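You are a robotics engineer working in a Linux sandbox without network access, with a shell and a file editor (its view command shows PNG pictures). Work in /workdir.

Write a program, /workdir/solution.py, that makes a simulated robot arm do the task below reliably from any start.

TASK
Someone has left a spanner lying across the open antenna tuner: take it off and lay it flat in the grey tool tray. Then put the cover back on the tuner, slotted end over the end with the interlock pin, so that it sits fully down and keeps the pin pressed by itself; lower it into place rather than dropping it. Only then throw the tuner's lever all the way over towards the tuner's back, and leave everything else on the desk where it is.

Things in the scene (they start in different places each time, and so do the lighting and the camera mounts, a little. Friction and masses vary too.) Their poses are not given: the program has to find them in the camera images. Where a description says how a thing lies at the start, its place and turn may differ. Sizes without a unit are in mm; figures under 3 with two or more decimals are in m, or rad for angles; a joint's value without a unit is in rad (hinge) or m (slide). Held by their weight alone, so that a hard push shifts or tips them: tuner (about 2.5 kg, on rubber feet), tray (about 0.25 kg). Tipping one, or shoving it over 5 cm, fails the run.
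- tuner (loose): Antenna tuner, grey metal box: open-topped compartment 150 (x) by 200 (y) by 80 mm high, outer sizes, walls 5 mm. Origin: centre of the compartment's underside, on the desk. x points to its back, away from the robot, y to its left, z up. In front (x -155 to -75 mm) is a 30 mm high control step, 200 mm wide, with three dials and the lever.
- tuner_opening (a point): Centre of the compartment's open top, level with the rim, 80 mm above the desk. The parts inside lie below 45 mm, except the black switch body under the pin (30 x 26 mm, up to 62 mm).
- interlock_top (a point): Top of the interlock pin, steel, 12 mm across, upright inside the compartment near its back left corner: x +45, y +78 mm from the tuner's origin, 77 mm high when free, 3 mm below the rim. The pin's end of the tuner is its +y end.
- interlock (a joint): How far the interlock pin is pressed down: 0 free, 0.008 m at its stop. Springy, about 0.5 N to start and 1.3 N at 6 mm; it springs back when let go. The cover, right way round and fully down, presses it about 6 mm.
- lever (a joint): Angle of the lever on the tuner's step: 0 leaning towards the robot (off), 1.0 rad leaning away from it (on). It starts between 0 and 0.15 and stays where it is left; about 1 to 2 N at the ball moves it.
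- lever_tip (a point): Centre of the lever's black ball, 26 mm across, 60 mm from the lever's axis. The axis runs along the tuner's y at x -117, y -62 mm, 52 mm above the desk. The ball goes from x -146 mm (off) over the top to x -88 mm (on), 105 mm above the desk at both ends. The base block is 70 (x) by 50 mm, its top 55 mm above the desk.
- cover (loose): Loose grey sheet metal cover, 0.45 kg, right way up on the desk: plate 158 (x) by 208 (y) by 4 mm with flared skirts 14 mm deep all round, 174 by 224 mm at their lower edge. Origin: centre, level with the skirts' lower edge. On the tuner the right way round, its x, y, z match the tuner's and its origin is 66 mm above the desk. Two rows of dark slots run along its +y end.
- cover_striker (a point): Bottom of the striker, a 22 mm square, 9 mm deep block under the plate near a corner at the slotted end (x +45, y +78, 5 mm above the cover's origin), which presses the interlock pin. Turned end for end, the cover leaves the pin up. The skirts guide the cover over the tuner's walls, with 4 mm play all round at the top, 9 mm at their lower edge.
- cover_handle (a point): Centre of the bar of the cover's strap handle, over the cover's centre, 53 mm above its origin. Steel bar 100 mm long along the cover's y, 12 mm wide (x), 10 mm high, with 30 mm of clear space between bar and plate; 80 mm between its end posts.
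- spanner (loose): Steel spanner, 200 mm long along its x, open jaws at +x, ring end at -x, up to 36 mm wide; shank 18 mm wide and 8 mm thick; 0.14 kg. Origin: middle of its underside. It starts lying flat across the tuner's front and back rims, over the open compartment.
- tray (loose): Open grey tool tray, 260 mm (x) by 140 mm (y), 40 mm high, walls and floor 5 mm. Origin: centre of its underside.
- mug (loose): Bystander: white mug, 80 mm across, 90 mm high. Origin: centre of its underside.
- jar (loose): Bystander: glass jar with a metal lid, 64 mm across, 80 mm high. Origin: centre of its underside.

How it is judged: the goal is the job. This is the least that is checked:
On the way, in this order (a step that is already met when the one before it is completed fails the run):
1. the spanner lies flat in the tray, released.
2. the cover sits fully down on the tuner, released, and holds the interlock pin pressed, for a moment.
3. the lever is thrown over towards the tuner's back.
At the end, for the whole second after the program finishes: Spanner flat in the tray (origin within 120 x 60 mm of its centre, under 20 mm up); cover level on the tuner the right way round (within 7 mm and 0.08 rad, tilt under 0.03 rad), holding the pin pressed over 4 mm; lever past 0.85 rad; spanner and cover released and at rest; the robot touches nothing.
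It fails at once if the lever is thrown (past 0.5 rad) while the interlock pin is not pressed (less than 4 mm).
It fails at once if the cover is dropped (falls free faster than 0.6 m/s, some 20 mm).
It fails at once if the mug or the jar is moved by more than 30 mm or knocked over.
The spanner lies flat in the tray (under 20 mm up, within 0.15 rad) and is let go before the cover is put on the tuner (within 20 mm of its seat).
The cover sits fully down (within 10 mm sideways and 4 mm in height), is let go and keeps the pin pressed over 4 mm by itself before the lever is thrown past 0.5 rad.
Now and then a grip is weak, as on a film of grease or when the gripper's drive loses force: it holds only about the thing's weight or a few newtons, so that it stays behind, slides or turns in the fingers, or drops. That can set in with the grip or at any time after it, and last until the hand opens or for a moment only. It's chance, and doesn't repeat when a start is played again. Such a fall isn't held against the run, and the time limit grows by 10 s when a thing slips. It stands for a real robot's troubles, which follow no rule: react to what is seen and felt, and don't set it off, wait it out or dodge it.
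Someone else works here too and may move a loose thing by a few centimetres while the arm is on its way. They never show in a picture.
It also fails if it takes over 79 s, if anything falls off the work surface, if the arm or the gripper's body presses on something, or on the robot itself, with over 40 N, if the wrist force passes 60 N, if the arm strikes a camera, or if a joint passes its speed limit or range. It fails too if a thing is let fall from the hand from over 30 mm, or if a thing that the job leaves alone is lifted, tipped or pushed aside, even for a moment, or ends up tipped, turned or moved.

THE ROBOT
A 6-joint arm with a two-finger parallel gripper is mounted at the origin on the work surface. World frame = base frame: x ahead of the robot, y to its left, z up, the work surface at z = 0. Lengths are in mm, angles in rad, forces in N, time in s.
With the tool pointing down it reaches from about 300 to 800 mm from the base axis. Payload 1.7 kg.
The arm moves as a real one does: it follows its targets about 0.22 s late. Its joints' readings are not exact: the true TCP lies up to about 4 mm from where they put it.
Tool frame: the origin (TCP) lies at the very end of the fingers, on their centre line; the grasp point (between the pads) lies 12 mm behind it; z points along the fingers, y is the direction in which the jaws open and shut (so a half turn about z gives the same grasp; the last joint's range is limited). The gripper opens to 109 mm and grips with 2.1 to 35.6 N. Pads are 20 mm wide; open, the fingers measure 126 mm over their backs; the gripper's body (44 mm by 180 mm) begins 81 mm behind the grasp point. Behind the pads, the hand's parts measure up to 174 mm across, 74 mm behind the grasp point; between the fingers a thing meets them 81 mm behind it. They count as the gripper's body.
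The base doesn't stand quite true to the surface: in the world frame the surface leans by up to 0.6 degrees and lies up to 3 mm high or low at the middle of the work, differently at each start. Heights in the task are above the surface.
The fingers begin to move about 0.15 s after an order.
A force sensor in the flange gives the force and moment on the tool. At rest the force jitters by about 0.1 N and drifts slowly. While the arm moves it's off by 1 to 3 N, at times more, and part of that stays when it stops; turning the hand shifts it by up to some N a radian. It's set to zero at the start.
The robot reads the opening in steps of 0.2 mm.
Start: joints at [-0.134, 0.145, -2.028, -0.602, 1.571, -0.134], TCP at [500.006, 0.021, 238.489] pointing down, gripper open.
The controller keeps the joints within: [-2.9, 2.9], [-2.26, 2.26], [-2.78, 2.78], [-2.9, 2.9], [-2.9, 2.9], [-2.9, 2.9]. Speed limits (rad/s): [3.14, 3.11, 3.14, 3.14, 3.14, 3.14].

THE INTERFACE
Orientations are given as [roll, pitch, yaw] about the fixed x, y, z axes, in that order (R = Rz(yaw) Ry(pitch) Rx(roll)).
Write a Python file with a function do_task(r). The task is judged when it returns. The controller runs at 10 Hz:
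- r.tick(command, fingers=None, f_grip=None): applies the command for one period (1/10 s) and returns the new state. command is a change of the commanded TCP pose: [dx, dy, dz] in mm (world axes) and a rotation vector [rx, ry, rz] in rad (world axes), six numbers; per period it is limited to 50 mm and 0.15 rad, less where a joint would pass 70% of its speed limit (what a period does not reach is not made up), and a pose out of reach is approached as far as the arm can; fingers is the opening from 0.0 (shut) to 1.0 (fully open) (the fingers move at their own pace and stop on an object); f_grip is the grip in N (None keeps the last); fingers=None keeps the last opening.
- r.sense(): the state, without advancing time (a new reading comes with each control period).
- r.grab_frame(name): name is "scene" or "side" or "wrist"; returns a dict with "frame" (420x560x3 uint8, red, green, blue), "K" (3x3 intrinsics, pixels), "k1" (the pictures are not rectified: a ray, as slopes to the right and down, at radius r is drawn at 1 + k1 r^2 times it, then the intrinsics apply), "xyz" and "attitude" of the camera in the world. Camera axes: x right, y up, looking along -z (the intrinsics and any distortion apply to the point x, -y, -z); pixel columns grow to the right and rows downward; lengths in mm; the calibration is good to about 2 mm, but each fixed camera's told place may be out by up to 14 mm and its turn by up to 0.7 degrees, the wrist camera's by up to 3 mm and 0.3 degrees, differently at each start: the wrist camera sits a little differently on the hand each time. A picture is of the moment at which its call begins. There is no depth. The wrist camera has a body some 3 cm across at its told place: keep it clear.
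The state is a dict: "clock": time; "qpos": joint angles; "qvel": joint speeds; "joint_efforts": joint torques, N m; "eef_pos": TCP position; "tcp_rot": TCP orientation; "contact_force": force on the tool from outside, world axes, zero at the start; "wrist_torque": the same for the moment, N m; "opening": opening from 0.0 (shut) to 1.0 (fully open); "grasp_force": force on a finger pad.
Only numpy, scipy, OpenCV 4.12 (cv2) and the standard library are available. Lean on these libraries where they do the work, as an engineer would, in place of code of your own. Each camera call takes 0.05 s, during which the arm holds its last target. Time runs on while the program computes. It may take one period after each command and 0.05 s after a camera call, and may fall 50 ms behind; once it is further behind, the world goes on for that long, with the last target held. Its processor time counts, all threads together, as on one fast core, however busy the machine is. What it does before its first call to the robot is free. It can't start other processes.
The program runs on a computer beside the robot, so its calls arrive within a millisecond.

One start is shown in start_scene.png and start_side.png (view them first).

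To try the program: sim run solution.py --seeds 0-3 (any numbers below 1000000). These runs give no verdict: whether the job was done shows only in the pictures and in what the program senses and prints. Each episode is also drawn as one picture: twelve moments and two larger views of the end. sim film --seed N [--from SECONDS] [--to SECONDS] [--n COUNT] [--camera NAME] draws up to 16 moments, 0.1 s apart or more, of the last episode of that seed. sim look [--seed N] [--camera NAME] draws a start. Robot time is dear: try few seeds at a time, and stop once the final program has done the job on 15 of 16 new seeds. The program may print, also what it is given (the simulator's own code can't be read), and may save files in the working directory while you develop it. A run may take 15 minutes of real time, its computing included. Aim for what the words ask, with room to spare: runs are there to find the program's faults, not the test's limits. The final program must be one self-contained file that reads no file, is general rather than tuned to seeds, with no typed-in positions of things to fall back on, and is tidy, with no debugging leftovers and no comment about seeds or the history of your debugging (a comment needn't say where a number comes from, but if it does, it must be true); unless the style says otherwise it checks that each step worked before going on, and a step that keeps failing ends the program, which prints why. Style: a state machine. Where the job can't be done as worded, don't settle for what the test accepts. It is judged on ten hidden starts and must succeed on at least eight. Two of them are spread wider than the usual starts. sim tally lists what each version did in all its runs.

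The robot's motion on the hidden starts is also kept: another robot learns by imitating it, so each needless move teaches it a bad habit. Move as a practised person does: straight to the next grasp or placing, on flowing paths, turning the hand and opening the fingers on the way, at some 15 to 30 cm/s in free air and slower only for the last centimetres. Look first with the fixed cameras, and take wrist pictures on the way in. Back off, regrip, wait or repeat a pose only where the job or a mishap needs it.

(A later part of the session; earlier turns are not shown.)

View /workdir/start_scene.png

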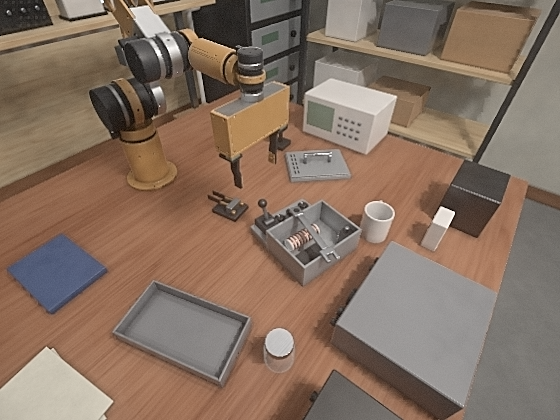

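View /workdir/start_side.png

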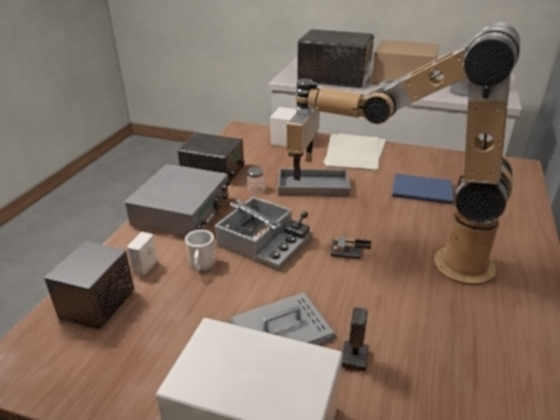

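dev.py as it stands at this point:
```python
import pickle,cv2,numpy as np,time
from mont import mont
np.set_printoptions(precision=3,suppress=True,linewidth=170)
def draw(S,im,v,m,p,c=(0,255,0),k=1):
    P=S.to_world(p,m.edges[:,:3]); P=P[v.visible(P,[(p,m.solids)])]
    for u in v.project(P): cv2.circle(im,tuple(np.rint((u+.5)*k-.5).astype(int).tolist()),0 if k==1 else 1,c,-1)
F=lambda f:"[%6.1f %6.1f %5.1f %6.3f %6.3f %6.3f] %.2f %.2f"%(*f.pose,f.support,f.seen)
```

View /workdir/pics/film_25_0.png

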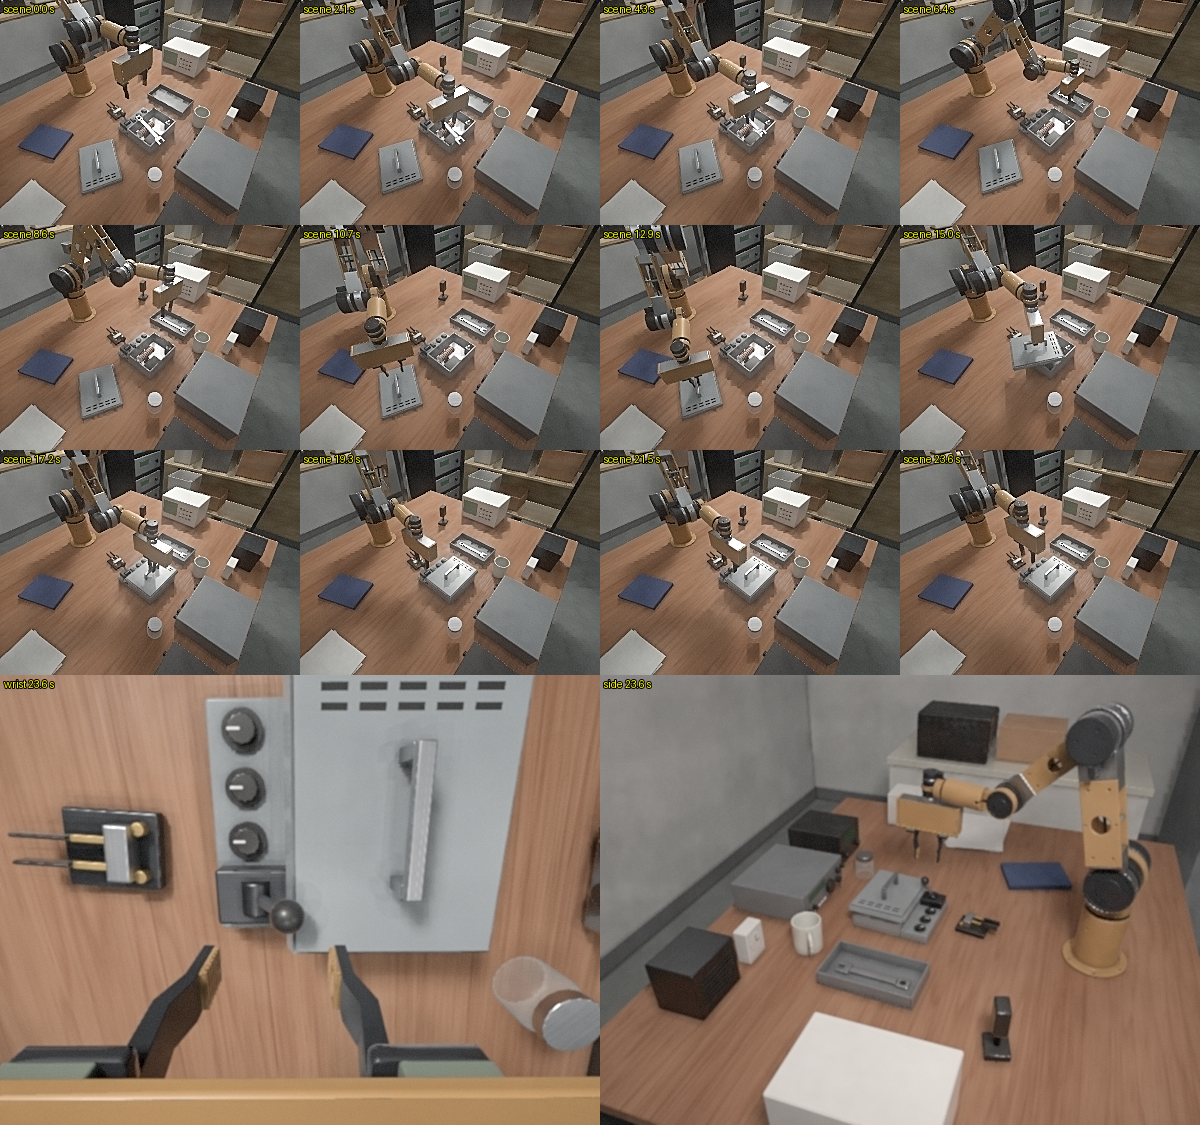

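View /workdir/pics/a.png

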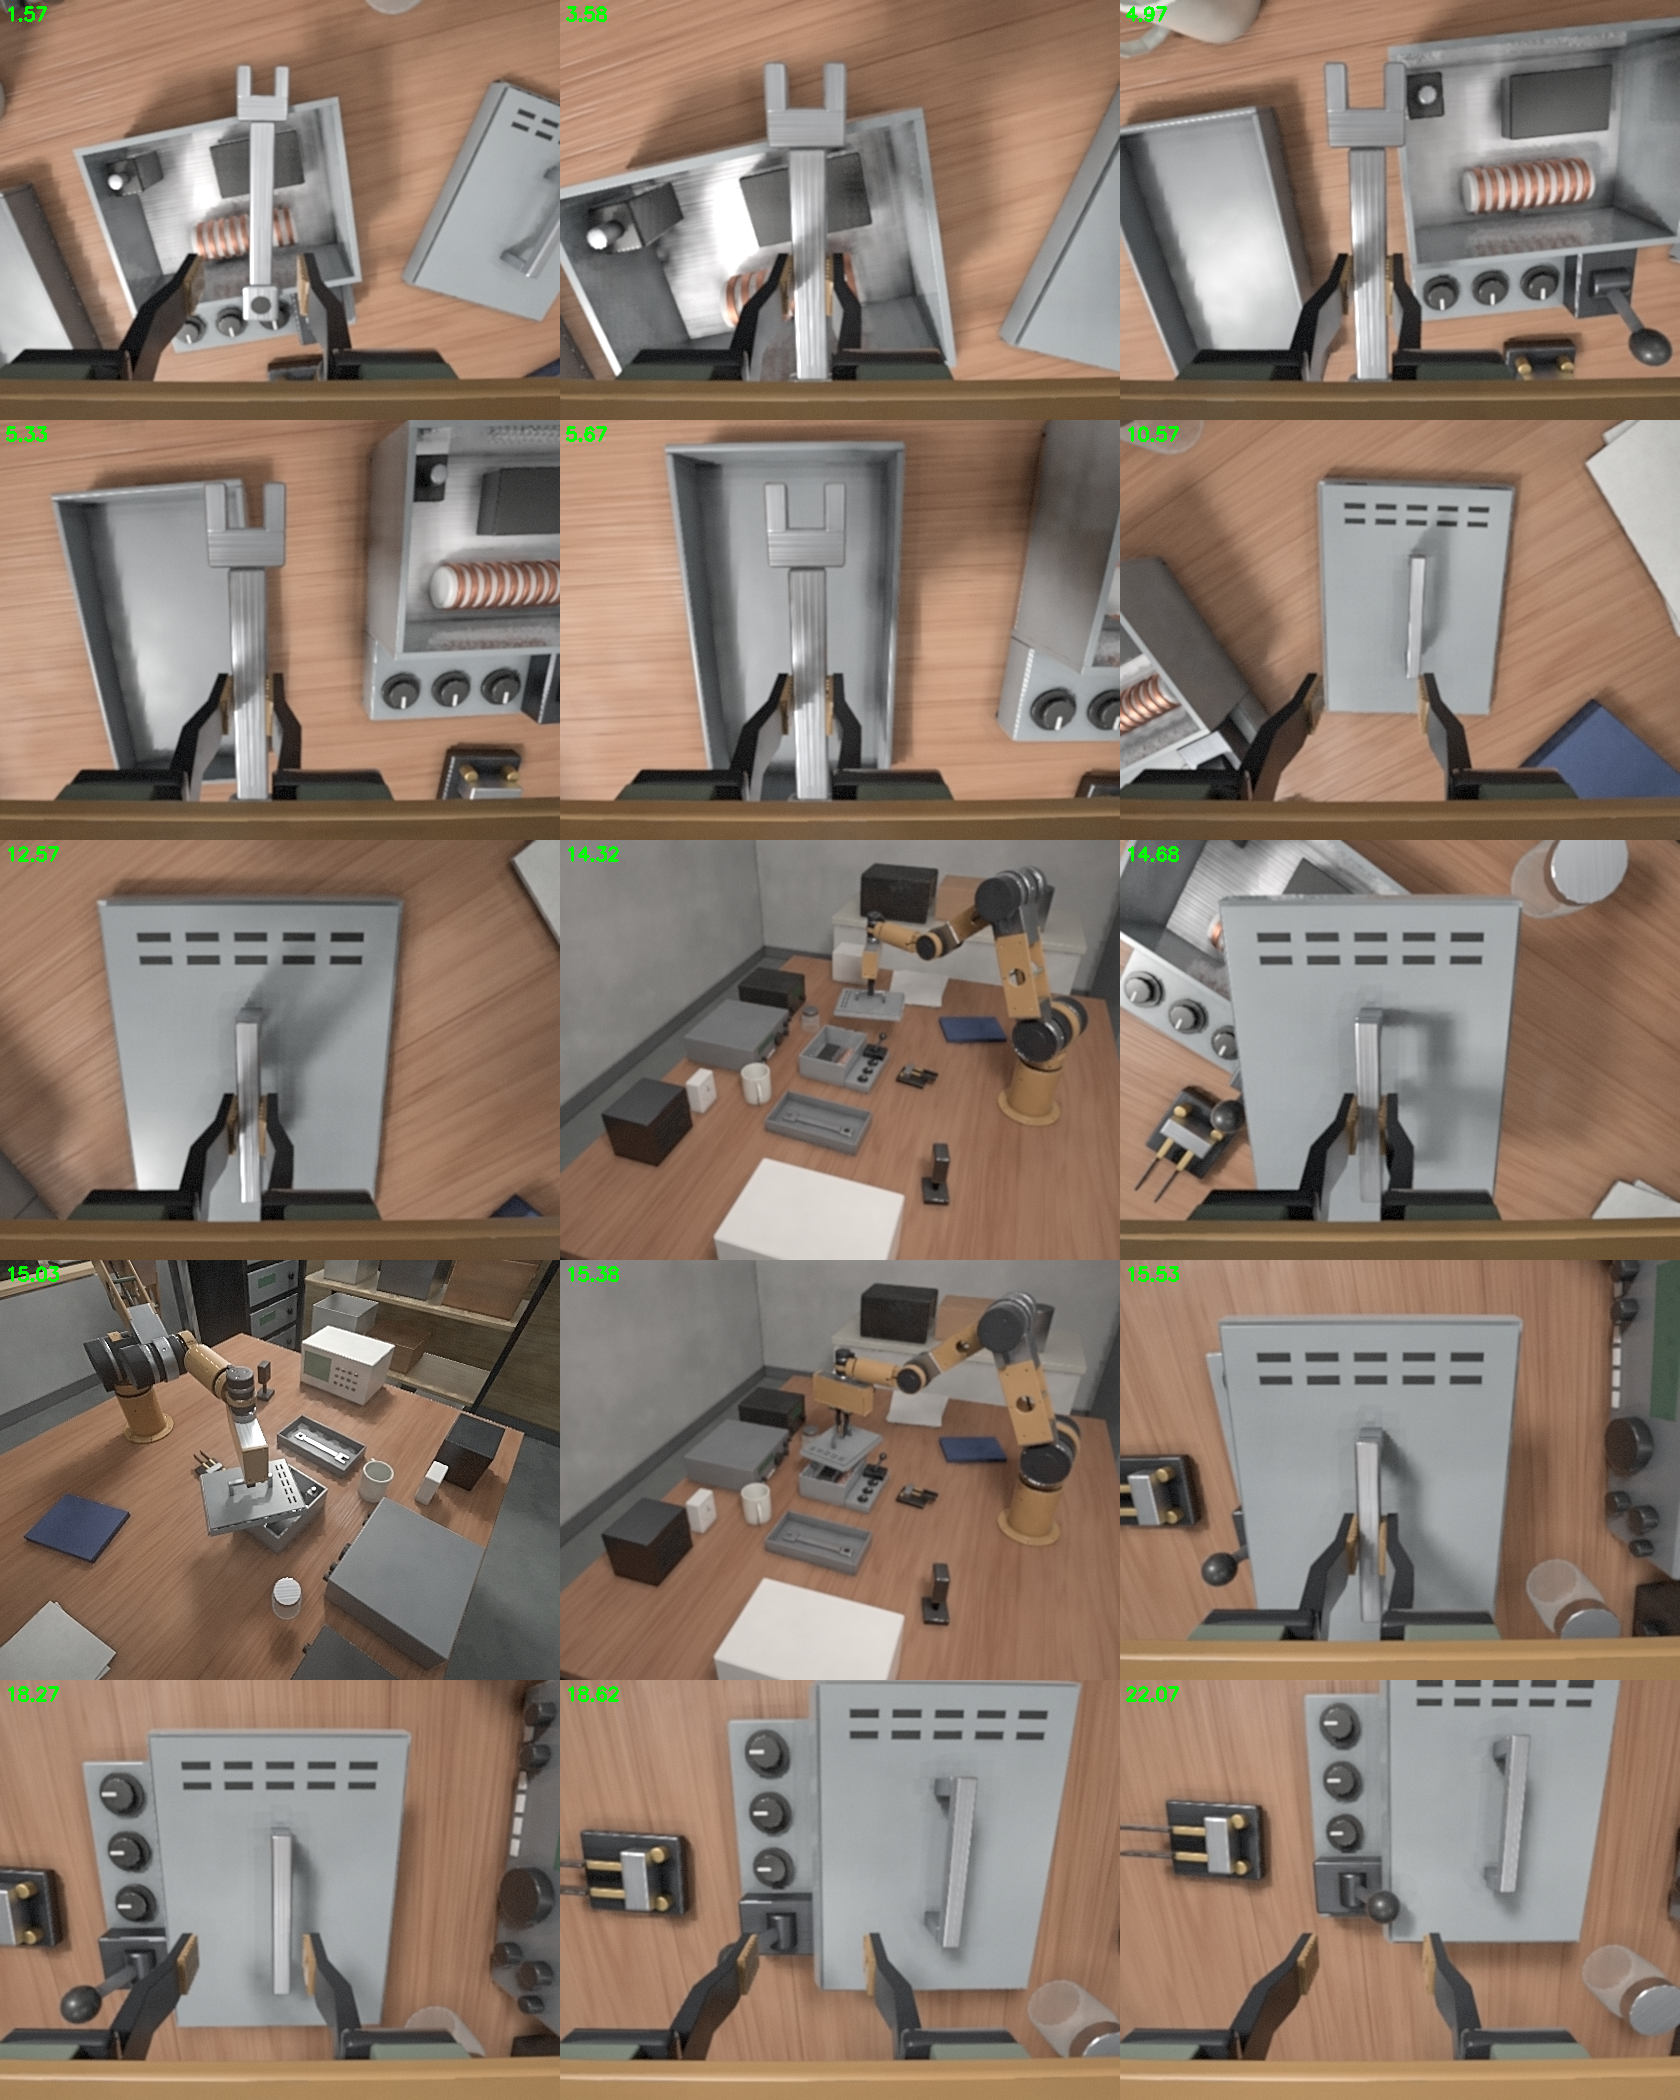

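```bash
cd /workdir; cat > t2.py <<'E'
from dev import *
import p_vision as S
from p_vision import *
L=pickle.load(open('data/r0.pkl','rb')); T=np.array([s['clock'] for _,_,s in L['frames']])
def V(t):
    n,f,s=L['frames'][abs(T-t).argmin()]; return View(f,s),f['frame'][:,:,::-1].copy()
ims=[]
for t,m,p in((5.33,TRAY,[536,261,5,0,0,-.024]),(5.67,TRAY,[536,261,5,0,0,-.024]),(10.22,COVER,[508,-292,2,0,0,-2.12]),(12.57,COVER,[506,-292,2,0,0,-2.12]),(9.88,COVER,[508,-292,2,0,0,-2.12]),(9.53,TUNER,[599,-10,3,0,0,-.05])):
    v,im=V(t); f=locate(v,m,np.array(p,float),30,.05); print(t,F(f)); im=cv2.resize(im,None,fx=2,fy=2,interpolation=cv2.INTER_CUBIC); draw(S,im,v,m,f.pose,k=2); ims.append(im[:760,(220 if t==9.88 else 60):][:,:900])
cv2.imwrite('pics/a.png',mont(ims,2))
a=np.arange(-120,120.01,.25); X,Y=np.meshgrid(a,a)
v,_=V(18.27); p=locate(v,COVER,np.array([598,-11,69,0,0,-.05]),30,.05).pose
i1=cv2.cvtColor(sample(v.colour,v.project(to_world(p,np.dstack([X,Y,X*0+18]))))[...,0].astype(np.uint8),8)
for e in COVER.edges[COVER.edges[:,2]==18]: cv2.circle(i1,(int(e[0]*4+480),int(e[1]*4+480)),1,(0,0,255),-1)
v,_=V(22.07); p=np.array([597.5,-9.7,3.5,0,0,-.053])
i2=cv2.cvtColor(sample(v.colour,v.project(to_world(p,np.dstack([X-100,Y,X*0+32]))))[...,0].astype(np.uint8),8); i2[::40,::40]=(0,0,255);i2[480]=i2[:,480]=(0,255,0)
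cv2.imwrite('pics/z.png',np.hstack([i1,i2]))
E
python3 t2.py
```

View /workdir/pics/a.png

View /workdir/pics/z.png

```text
5.33 [ 537.0  261.7   4.5  0.002  0.002 -0.026] 0.59 0.56
5.67 [ 533.3  262.0   3.8  0.000 -0.000 -0.029] 0.52 0.50
10.22 [ 508.1 -292.2   2.0 -0.003  0.005 -2.118] 0.77 0.88
12.57 [ 505.7 -292.7   1.7 -0.000  0.006 -2.117] 0.76 0.65
9.88 [ 509.7 -292.0   1.5 -0.005  0.006 -2.120] 0.78 0.81
9.53 [ 599.3  -10.6   3.1  0.001 -0.005 -0.052] 0.77 0.62
```

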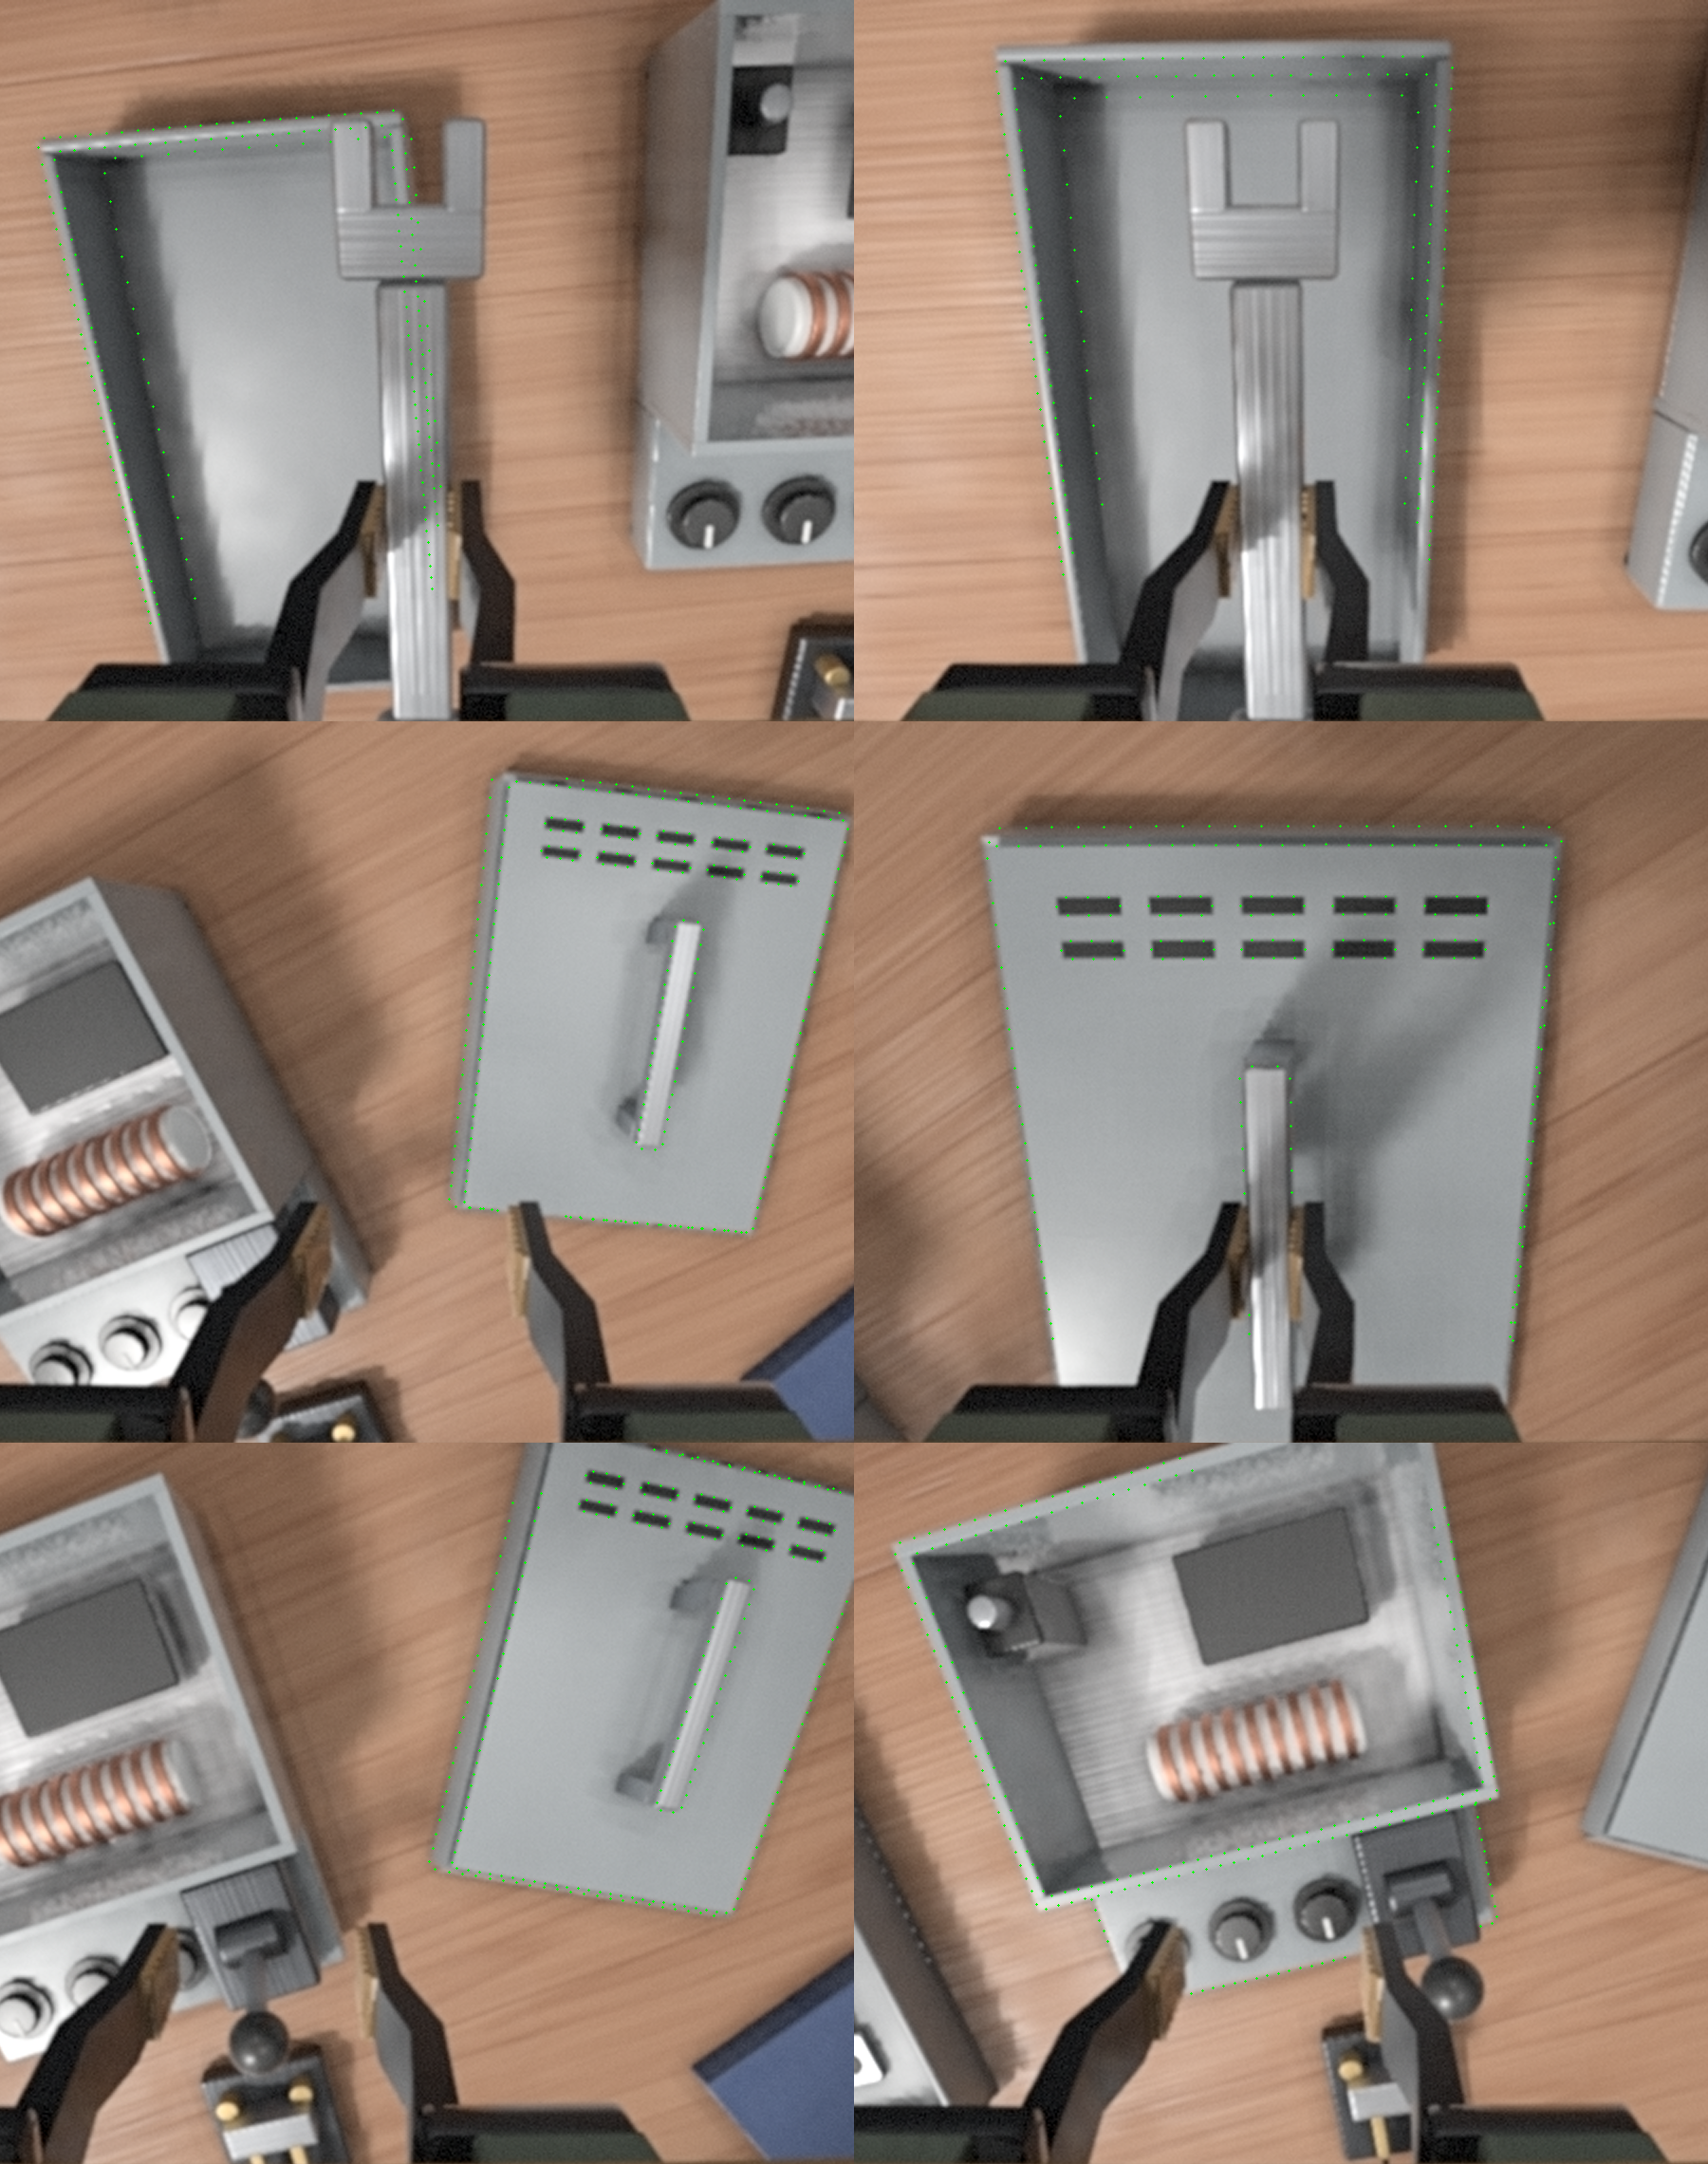

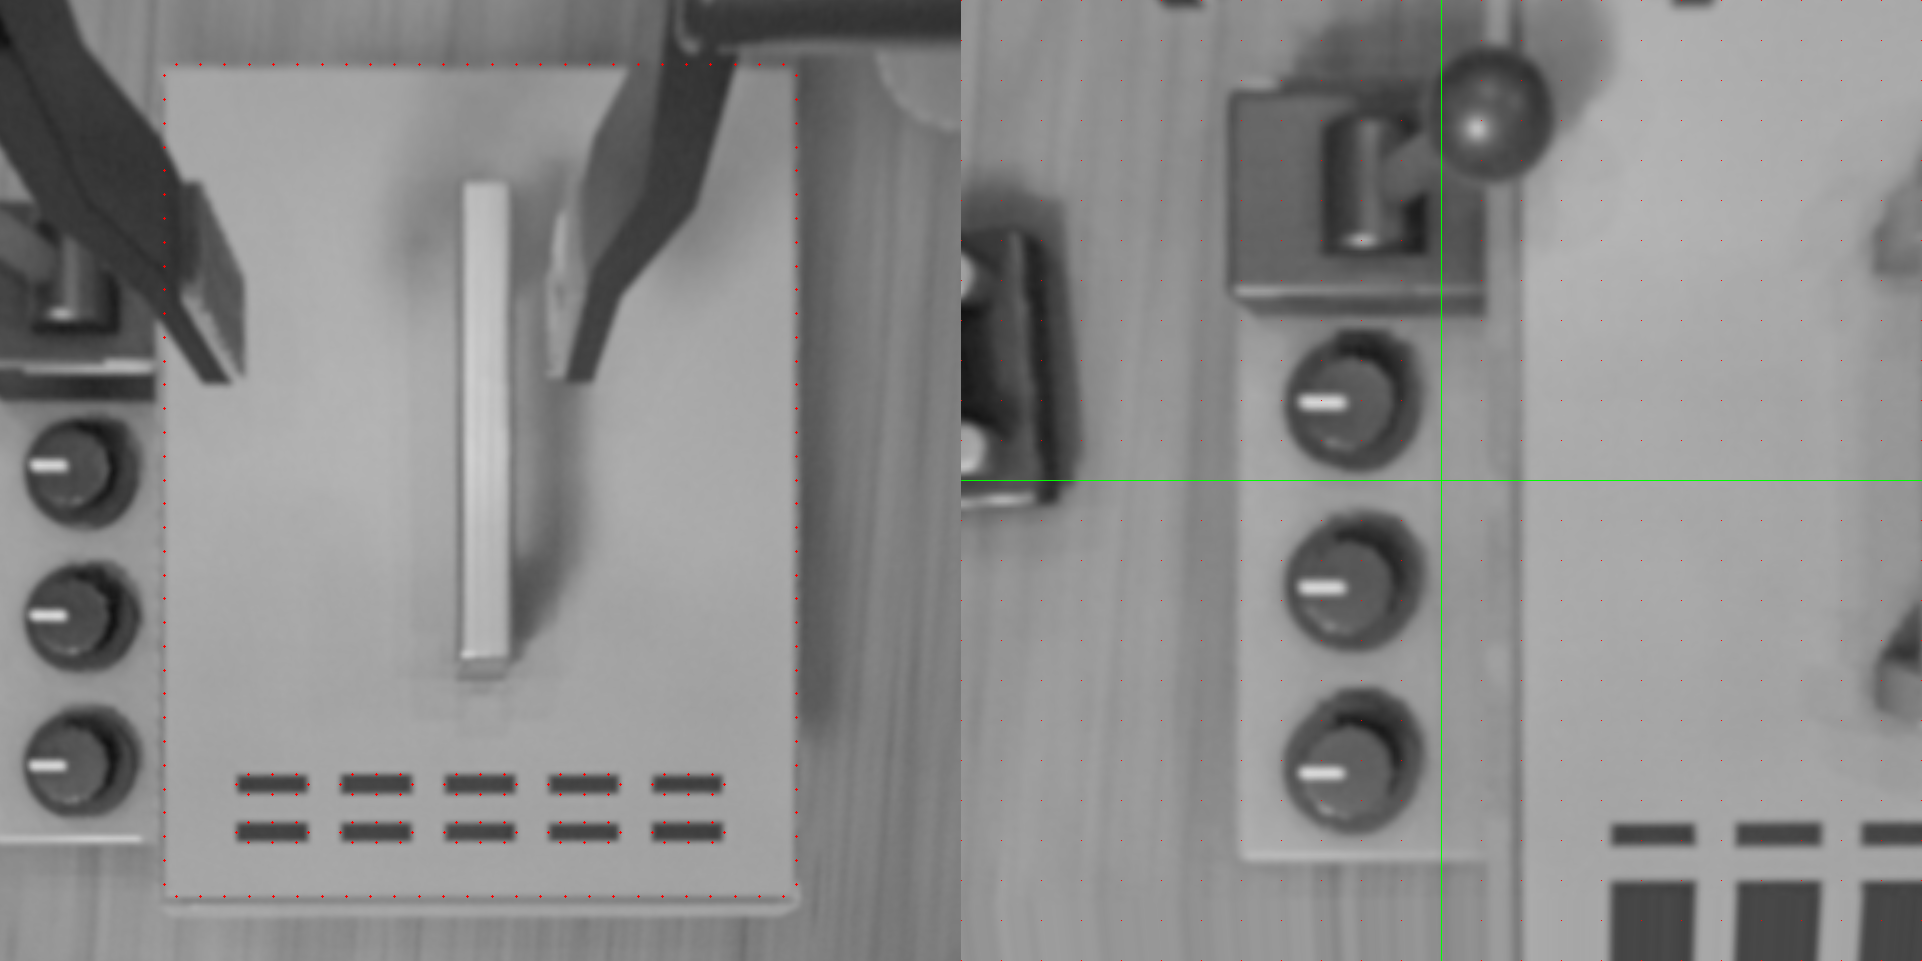

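```bash
cd /workdir; cat > t3.py <<'E'
from dev import *
from p_vision import *
A=[];B=[]
for i in range(24):
    d=pickle.load(open(f'data/s{i}.pkl','rb')); w=View(d['wrist'],d['state']); tool=w.blockers[0][0]
    Y,Zz=np.meshgrid(np.r_[np.arange(-85,-45,.1),np.arange(45,85,.1)],np.arange(-70,10,.1))
    A.append(sample(d['wrist']['frame'][:,:,::-1],w.project(to_world(tool,np.dstack([Y*0+10,Y,Zz])))))
    tu=survey([View(d['scene'],d['state'])],TUNER,np.arange(-.5,.5,.08)); tw=locate(w,TUNER,tu.pose*[1,1,0,0,0,1],40,.1)
    X,Y=np.meshgrid(np.arange(-200,0,.25),np.arange(-100,100,.25))
    B.append(sample(d['wrist']['frame'][:,:,::-1],w.project(to_world(tw.pose,np.dstack([X,Y,X*0+32])))))
ims=[np.mean(A,0).astype(np.uint8),A[0],A[3],np.mean(B,0).astype(np.uint8)]
for im in ims[:3]: im[::100,::4]=im[::4,50::100]=(0,255,0)
ims[3][::40,::4]=ims[3][::4,::40]=(0,255,0)
cv2.imwrite('pics/z.png',mont(ims,2))
E
python3 t3.py
```

View /workdir/pics/z.png

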